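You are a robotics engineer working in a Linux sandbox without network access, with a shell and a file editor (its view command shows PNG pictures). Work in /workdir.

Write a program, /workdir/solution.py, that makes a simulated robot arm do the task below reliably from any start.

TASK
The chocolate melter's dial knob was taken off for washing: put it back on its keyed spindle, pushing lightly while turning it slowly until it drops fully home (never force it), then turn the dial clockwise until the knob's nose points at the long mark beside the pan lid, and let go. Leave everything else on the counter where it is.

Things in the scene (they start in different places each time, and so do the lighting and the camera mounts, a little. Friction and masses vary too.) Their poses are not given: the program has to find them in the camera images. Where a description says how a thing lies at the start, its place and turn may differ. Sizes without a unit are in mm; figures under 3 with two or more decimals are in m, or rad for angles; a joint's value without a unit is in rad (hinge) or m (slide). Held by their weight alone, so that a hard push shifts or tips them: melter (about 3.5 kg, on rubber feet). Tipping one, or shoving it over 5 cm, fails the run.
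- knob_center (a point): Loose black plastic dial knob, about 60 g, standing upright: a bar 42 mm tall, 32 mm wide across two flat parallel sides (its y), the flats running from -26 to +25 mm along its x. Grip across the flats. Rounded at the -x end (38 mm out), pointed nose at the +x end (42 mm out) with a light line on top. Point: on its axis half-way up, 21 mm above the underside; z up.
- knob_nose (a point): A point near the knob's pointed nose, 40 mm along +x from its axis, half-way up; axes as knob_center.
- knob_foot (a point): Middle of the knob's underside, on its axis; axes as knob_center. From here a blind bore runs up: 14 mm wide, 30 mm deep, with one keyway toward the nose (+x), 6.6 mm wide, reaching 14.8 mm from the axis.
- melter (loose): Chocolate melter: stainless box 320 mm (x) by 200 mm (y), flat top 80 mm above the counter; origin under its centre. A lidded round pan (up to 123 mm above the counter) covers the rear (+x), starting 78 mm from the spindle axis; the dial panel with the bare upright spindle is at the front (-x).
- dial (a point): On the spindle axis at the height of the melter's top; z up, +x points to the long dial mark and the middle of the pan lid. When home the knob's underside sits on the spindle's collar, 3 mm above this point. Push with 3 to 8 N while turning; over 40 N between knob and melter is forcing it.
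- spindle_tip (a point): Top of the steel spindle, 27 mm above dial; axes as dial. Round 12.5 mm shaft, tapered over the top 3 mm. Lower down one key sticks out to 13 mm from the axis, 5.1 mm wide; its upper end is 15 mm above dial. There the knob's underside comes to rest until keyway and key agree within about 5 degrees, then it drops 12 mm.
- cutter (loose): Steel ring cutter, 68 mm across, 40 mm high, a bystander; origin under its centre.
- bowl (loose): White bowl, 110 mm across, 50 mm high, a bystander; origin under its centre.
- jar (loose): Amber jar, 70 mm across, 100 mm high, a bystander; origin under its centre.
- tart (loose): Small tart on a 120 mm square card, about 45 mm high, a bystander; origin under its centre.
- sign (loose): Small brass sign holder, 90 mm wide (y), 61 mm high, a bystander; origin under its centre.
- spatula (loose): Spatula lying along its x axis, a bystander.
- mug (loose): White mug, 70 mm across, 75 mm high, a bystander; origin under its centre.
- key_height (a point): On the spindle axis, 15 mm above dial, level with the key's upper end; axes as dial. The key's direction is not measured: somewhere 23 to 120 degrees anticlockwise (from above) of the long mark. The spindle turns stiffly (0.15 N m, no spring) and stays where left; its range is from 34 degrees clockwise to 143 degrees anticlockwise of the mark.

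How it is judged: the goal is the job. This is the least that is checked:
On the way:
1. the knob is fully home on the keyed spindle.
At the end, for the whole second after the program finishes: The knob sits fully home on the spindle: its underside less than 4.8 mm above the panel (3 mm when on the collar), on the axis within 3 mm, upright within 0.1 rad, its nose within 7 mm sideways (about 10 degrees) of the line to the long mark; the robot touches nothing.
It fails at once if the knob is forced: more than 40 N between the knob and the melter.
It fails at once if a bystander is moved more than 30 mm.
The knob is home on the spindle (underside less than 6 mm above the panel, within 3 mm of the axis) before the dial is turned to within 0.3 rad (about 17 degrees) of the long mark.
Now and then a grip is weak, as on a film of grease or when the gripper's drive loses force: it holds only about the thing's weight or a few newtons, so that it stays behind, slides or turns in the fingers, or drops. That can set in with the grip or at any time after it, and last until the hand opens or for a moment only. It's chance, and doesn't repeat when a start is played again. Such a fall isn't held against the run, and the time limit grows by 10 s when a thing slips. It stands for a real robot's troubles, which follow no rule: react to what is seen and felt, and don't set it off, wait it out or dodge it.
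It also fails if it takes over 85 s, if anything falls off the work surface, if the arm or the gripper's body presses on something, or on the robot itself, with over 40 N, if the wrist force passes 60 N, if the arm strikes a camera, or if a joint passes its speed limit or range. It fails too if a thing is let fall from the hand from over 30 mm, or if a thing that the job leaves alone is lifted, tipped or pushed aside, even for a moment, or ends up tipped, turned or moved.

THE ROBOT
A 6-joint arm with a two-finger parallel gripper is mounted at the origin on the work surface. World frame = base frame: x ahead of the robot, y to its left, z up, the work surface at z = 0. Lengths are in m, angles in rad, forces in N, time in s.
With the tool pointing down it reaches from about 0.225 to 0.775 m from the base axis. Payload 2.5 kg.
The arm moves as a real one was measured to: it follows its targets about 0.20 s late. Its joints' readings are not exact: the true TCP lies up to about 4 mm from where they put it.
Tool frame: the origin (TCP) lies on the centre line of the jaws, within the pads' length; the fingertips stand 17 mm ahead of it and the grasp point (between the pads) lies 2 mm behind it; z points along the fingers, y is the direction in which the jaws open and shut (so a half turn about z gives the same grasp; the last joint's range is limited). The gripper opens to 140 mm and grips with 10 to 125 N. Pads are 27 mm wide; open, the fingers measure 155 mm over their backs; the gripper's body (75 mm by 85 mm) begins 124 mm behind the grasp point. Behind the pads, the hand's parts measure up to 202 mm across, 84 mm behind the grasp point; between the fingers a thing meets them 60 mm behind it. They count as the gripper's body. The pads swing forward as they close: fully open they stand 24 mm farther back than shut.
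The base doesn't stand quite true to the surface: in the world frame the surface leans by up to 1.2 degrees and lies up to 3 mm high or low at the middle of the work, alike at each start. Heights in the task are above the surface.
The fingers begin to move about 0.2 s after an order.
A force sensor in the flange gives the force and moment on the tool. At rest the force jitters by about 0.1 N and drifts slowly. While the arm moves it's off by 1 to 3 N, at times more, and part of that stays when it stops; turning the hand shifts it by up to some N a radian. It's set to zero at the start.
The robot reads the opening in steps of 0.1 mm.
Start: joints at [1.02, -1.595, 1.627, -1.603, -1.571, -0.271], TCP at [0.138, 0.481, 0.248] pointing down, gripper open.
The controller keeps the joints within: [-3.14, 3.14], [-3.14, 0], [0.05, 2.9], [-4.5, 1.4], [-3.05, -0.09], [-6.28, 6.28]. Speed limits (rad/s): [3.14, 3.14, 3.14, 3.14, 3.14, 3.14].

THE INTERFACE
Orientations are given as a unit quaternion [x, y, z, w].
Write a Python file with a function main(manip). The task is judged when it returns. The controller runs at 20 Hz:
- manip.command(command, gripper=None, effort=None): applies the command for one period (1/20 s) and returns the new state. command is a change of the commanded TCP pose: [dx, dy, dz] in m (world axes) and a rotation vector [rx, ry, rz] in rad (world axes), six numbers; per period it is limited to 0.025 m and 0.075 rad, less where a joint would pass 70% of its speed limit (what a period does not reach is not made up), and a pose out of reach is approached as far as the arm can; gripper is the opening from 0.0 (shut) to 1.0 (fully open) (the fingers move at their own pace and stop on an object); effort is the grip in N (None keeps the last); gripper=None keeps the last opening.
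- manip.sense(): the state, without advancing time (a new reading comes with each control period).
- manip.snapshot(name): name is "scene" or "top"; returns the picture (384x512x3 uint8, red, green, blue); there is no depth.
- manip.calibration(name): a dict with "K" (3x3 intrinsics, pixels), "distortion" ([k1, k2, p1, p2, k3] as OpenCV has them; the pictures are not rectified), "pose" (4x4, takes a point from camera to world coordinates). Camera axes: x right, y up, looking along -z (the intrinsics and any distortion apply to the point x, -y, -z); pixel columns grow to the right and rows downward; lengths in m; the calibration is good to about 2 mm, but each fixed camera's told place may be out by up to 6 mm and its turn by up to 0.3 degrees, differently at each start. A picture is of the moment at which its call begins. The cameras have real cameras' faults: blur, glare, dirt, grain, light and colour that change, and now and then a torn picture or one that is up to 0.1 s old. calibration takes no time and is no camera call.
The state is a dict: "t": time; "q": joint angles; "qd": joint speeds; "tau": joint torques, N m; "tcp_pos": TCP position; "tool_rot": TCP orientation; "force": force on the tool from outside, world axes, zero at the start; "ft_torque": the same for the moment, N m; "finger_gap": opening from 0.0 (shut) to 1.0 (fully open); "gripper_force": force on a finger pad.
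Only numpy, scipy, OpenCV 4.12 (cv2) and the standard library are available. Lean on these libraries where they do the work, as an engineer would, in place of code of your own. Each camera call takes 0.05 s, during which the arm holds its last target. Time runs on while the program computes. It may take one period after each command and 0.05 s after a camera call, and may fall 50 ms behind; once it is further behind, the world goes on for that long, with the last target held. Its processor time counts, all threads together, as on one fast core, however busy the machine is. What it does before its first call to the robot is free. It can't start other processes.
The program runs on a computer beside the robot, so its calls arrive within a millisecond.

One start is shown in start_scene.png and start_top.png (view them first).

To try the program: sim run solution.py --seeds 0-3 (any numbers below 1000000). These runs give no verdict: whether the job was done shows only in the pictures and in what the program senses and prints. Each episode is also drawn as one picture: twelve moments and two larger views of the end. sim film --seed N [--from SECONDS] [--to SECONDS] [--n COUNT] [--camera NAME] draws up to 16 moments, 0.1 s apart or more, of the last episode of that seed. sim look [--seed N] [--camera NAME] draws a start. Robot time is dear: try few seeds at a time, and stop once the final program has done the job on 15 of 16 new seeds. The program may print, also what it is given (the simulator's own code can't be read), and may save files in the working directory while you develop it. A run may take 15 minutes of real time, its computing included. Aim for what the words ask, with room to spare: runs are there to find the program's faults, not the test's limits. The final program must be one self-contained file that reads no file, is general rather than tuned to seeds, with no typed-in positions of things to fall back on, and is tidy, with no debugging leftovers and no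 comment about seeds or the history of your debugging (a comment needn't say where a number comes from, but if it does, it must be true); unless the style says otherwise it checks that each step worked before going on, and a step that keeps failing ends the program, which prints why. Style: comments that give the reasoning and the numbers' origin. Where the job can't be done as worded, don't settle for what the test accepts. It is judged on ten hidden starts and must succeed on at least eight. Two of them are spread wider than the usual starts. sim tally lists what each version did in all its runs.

View /workdir/start_scene.png

View /workdir/start_top.png

```bash
cd /workdir; ls -la; sim --help; sim run --help; sim look --help; sim film --help; nproc; python3 -c "import matplotlib; print(1)"
```

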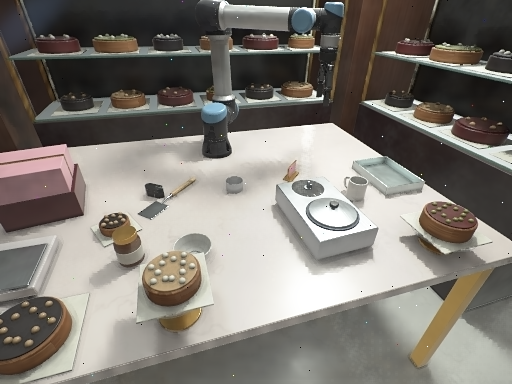

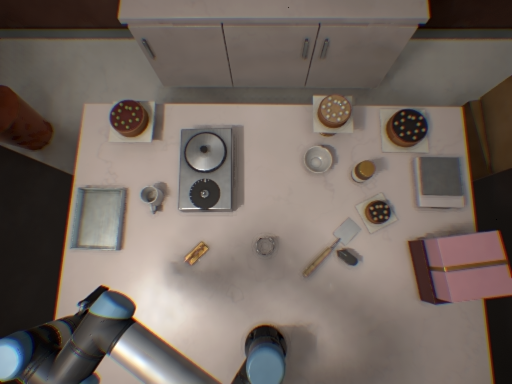

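```text
total 444
drwxr-xr-x  3 agent agent   4096 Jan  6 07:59 .
drwxr-xr-x 23 root  root    4096 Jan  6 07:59 ..
drwxr-xr-x  2 agent agent   4096 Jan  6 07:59 pics
-rw-r--r--  1 agent agent 241505 Jan  1  1970 start_scene.png
-rw-r--r--  1 agent agent 198259 Jan  1  1970 start_top.png
usage: sim [-h] {run,look,film,tally} ...

positional arguments:
  {run,look,film,tally}

options:
  -h, --help            show this help message and exit
usage: sim run [-h] [--seeds SEEDS] [--film] program

positional arguments:
  program

options:
  -h, --help     show this help message and exit
  --seeds SEEDS
  --film
usage: sim look [-h] [--seed SEED] [--camera CAMERA]

options:
  -h, --help       show this help message and exit
  --seed SEED
  --camera CAMERA
usage: sim film [-h] [--seed SEED] [--from START] [--to STOP] [--n N]
                [--camera CAMERA]

options:
  -h, --help       show this help message and exit
  --seed SEED
  --from START
  --to STOP
  --n N
  --camera CAMERA
4
Traceback (most recent call last):
  File "<string>", line 1, in <module>
    import matplotlib; print(1)
    ^^^^^^^^^^^^^^^^^
ModuleNotFoundError: No module named 'matplotlib'
```

```bash
cd /workdir; ls pics; mkdir -p data; cat > grab.py <<'E'
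import numpy as np, pickle, time, os
def main(manip):
    d={'cal':{n:manip.calibration(n) for n in('scene','top')},'s':manip.sense()}
    d['img']={n:[manip.snapshot(n) for i in range(7)] for n in('scene','top')}
    k=len(os.listdir('data'))
    pickle.dump(d,open('data/g%d_%d.pk'%(k,time.time()*1000%1e6),'wb'))
    print(k,d['cal'],d['s'])
E
sim run grab.py --seeds 0-1; ls data pics; sim look --seed 2
```

```text
seed 0: ran (2.0 s)
  peaks (forces smoothed over 0.04 s; joint_speed as a share of its limit): {'wrist_N': 0.03, 'joint_speed': 0.0}
  printed:
    1 {'scene': {'K': array([[278.93333333,   0.        , 255.76666667],
           [  0.        , 278.93333333, 191.76666667],
           [  0.        ,   0.        ,   1.        ]]), 'distortion': array([0., 0., 0., 0., 0.]), 'pose': array([[ 0.26313335, -0.54207605,  0.79806917,  1.30459943],
           [ 0.96471312,  0.13973269, -0.22316669, -0.18244269],
           [ 0.00945696,  0.82863039,  0.55971621,  0.62916171],
           [ 0.        ,  0.        ,  0.        ,  1.        ]])}, 'top': {'K': array([[314.064,   0.   , 254.132],
           [  0.   , 313.624, 191.652],
           [  0.   ,   0.   ,   1.   ]]), 'distortion': array([-0.05533,  0.06123, -0.00026,  0.00124, -0.02078]), 'pose': array([[-0.00731174,  0.98433508, -0.17615617,  0.33791197],
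           [-0.99995897, -0.0081392 , -0.00397527,  0.01534232],
           [-0.00534677,  0.17611988,  0.98435421,  1.21277271],
           [ 0.        ,  0.        ,  0.        ,  1.        ]])}} {'t': 0.0, 'q': array([ 1.0197  , -1.5945  ,  1.6272  , -1.6035  , -1.5708  , -0.271308]), 'qd': array([ 0.00100985, -0.00072906, -0.00245257, -0.00090635, -0.00229759,
            0.0004422 ]), 'tau': array([-2.46935943e-01, -2.24071997e+01, -2.37131192e+01, -2.66936913e+00,
           -1.90559720e-02,  9.31462522e-03]), 'tcp_pos': array([0.1380778 , 0.48056522, 0.24819886]), 'tool_rot': array([7.98796661e-01, 6.01601108e-01, 2.38083580e-06, 1.03819014e-06]), 'force': array([0., 0., 0.]), 'ft_torque': array([-7.17702453e-05, -1.00983028e-03,  6.10856838e-04]), 'gripper_force': 0.0, 'finger_gap': 1.0004285714285712}
seed 1: ran (2.0 s)
  peaks (forces smoothed over 0.04 s; joint_speed as a share of its limit): {'wrist_N': 0.03, 'joint_speed': 0.0}
  printed:
    0 {'scene': {'K': array([[278.93333333,   0.        , 255.76666667],
           [  0.        , 278.93333333, 191.76666667],
           [  0.        ,   0.        ,   1.        ]]), 'distortion': array([0., 0., 0., 0., 0.]), 'pose': array([[ 0.29494437, -0.51133299,  0.80718424,  1.3070011 ],
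           [ 0.95543379,  0.14684845, -0.25608944, -0.20358212],
           [ 0.01241323,  0.84674324,  0.53185694,  0.59060893],
           [ 0.        ,  0.        ,  0.        ,  1.        ]])}, 'top': {'K': array([[314.064,   0.   , 254.132],
           [  0.   , 313.624, 191.652],
           [  0.   ,   0.   ,   1.   ]]), 'distortion': array([-0.05533,  0.06123, -0.00026,  0.00124, -0.02078]), 'pose': array([[-0.01989131,  0.98266605, -0.18431432,  0.32062172],
           [-0.99973482, -0.02168844, -0.00773928,  0.02576377],
           [-0.01160262,  0.1841115 ,  0.98283688,  1.23408417],
           [ 0.        ,  0.        ,  0.        ,  1.        ]])}} {'t': 0.0, 'q': array([ 1.0197  , -1.5945  ,  1.6272  , -1.6035  , -1.5708  , -0.271296]), 'qd': array([-0.000422  ,  0.0002803 , -0.00214718, -0.00013077,  0.00168679,
            0.00224886]), 'tau': array([-2.41890847e-01, -2.24377074e+01, -2.37016045e+01, -2.66591410e+00,
            6.65271304e-03,  2.16737300e-02]), 'tcp_pos': array([0.1380778 , 0.48056522, 0.24819886]), 'tool_rot': array([7.98800271e-01, 6.01596316e-01, 2.38084203e-06, 1.03817585e-06]), 'force': array([0., 0., 0.]), 'ft_torque': array([0.01170451, 0.00780255, 0.00441039]), 'gripper_force': 0.0, 'finger_gap': 1.0004285714285712}
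2 run
data:
g0_408226.pk
g1_408653.pk

pics:
picture: /workdir/pics/look_1.png
```

```bash
cd /workdir; python3 - <<'E'
import pickle,glob,cv2,numpy as np
print(cv2.imread('pics/look_1.png').shape)
for i,f in enumerate(sorted(glob.glob('data/g*'))):
    d=pickle.load(open(f,'rb'))
    for n in d['img']:
        m=np.median(np.array(d['img'][n]),0).astype(np.uint8)
        cv2.imwrite(f'pics/m{i}{n}.png',cv2.resize(m[:,:,::-1],None,fx=3,fy=3,interpolation=cv2.INTER_CUBIC))
E
```

View /workdir/pics/look_1.png

View /workdir/pics/m0top.png

View /workdir/pics/m0scene.png

```text
(384, 512, 3)
```

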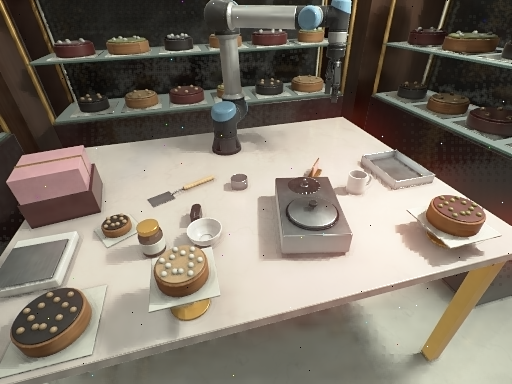

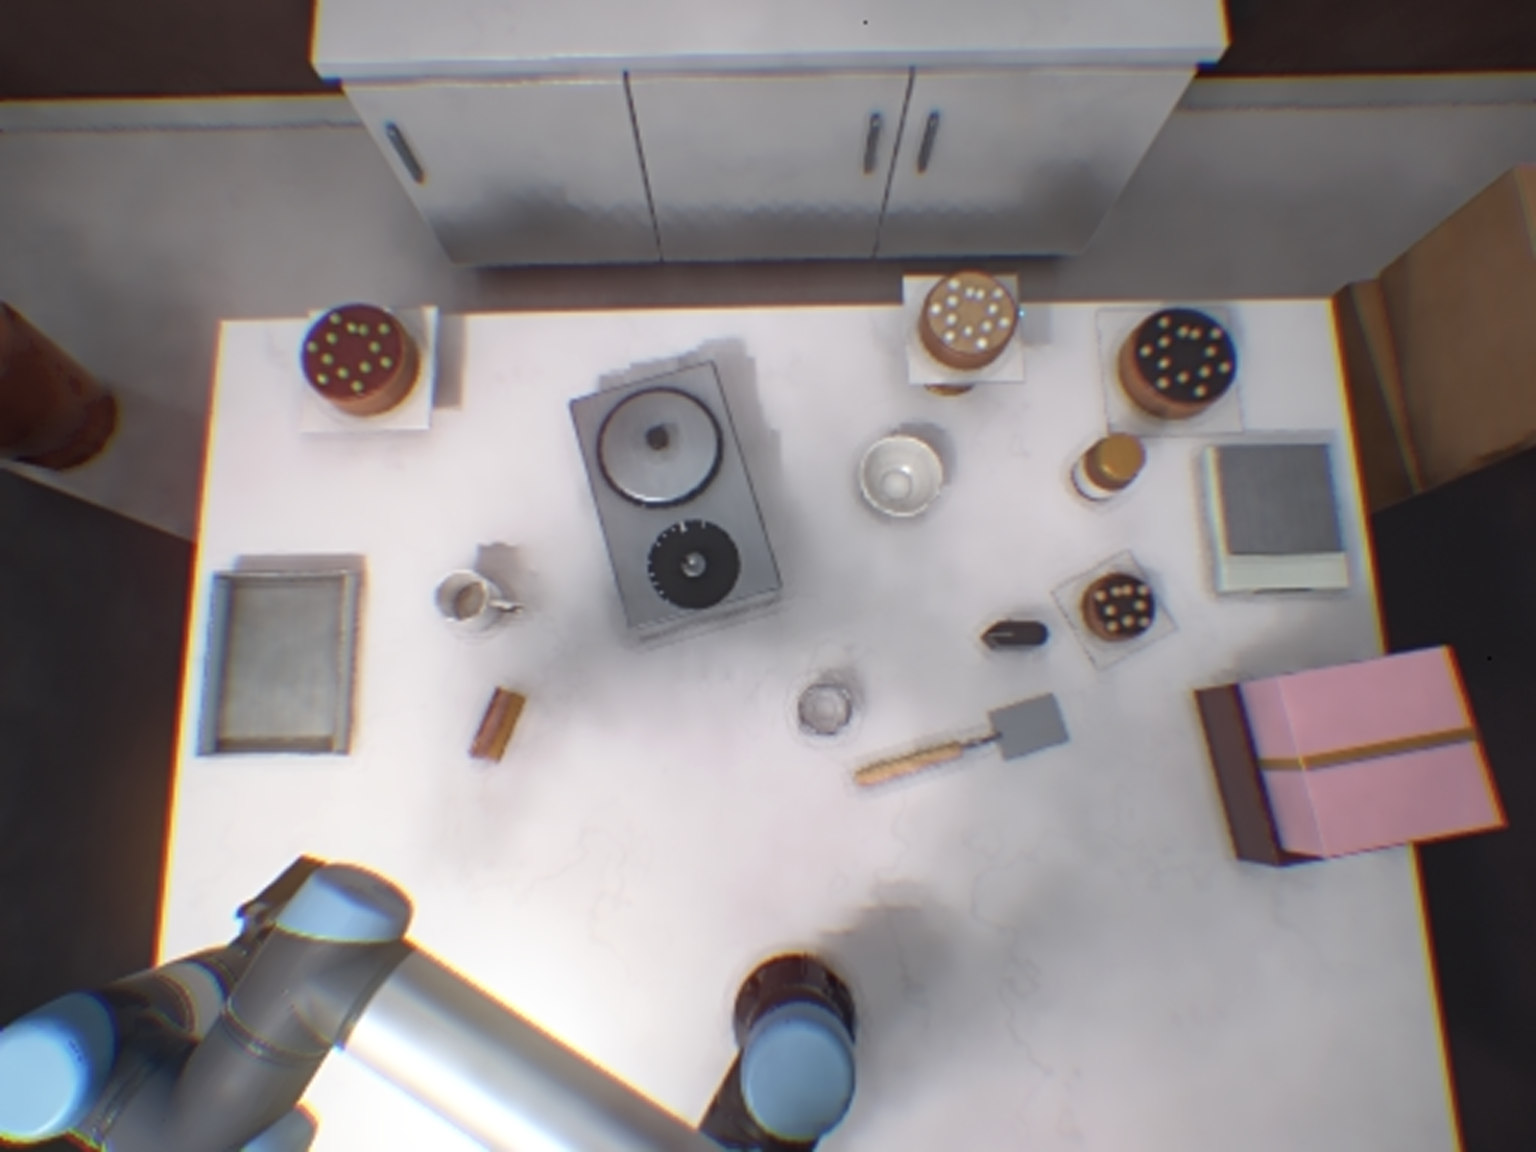

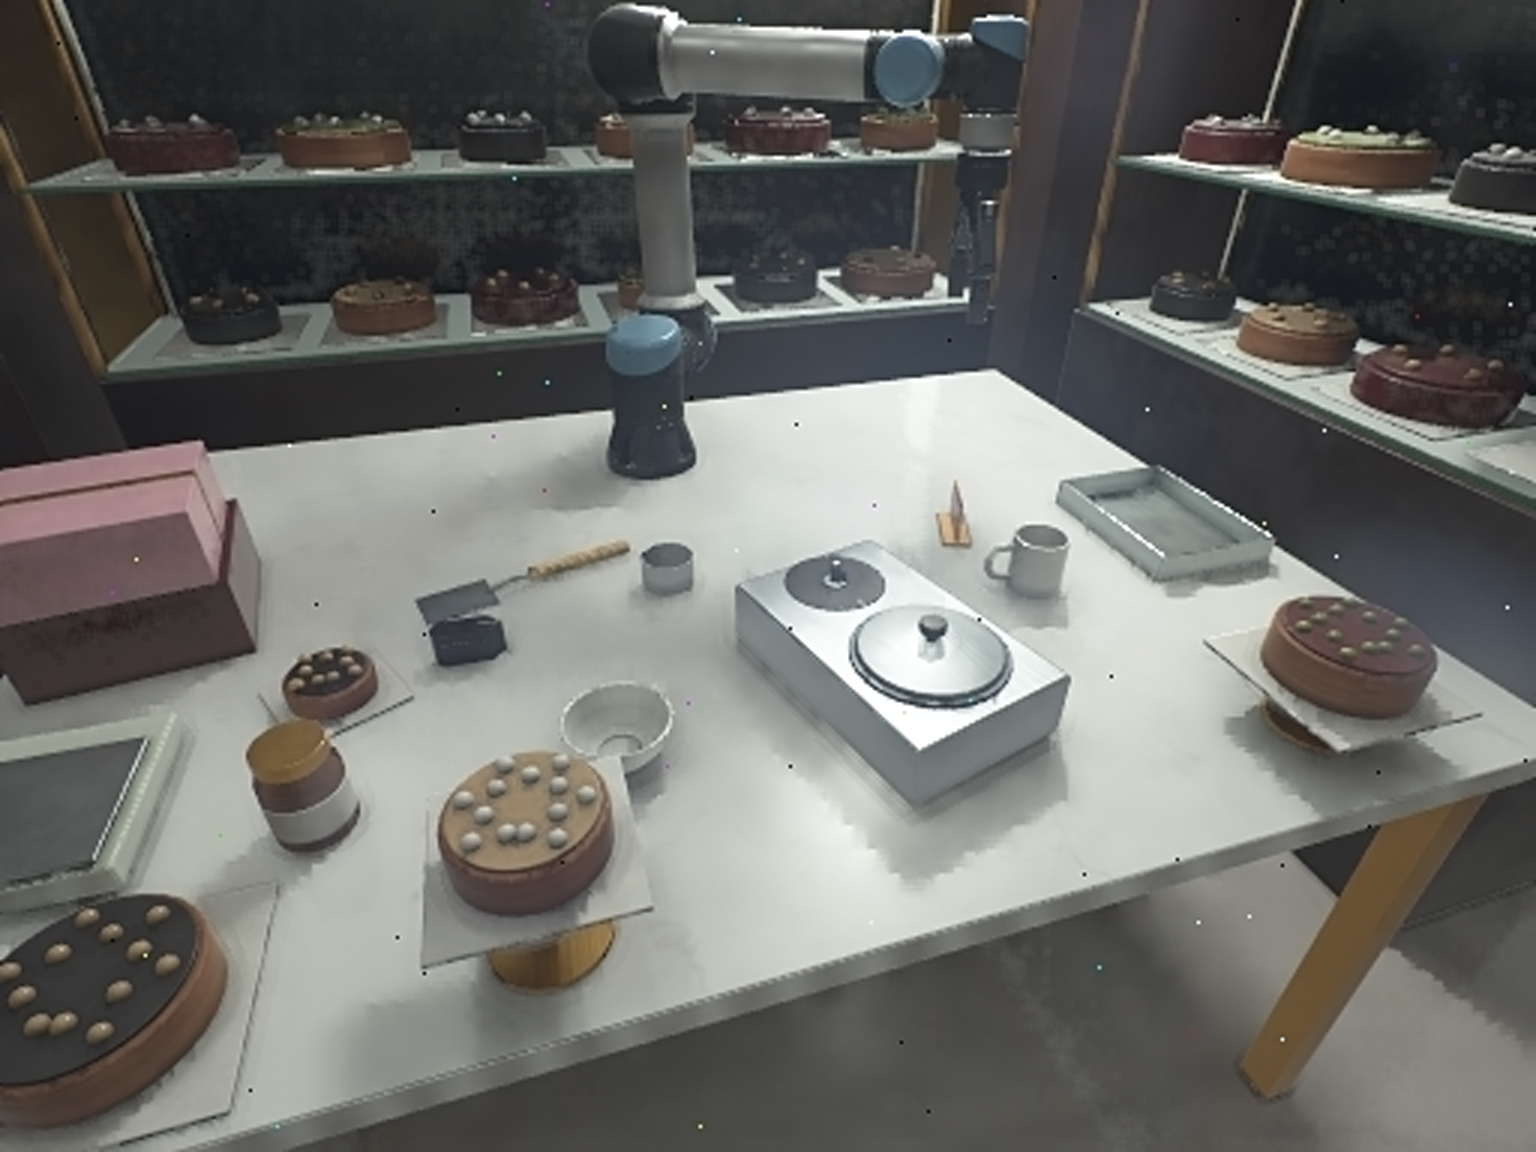

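```bash
cd /workdir; sed -i 's/    print(k.*/    pass/; s/range(7)/range(5)/' grab.py; sim run grab.py --seeds 2-17 | grep -c ran; cat > common.py <<'E'
import pickle,glob,cv2,numpy as np
def load():
    return [pickle.load(open(f,'rb')) for f in sorted(glob.glob('data/g*'))]
def proj(cal,P):
    T=np.linalg.inv(cal['pose']); p=(P.reshape(-1,3)@T[:3,:3].T+T[:3,3])*[1,-1,-1]
    return cv2.projectPoints(p,np.zeros(3),np.zeros(3),cal['K'],cal['distortion'])[0].reshape(P.shape[:-1]+(2,))
def ortho(img,cal,z,x0,x1,y0,y1,res):
    X,Y=np.meshgrid(np.arange(x1,x0,-res),np.arange(y1,y0,-res),indexing='ij')
    uv=proj(cal,np.dstack([X,Y,0*X+z])).astype(np.float32)
    return cv2.remap(img,uv[...,0],uv[...,1],cv2.INTER_CUBIC)
E
python3 - <<'E'
from common import *
D=load()
for n in('top','scene'):
    t=[ortho(np.median(d['img'][n],0).astype(np.uint8),d['cal'][n],.04,.2,.85,-.5,.5,.002) for d in D]
    cv2.imwrite(f'pics/all{n}.png',np.vstack([np.hstack(t[i:i+3]) for i in range(0,18,3)])[...,::-1])
E
```

View /workdir/pics/alltop.png

View /workdir/pics/allscene.png

```text
16
```

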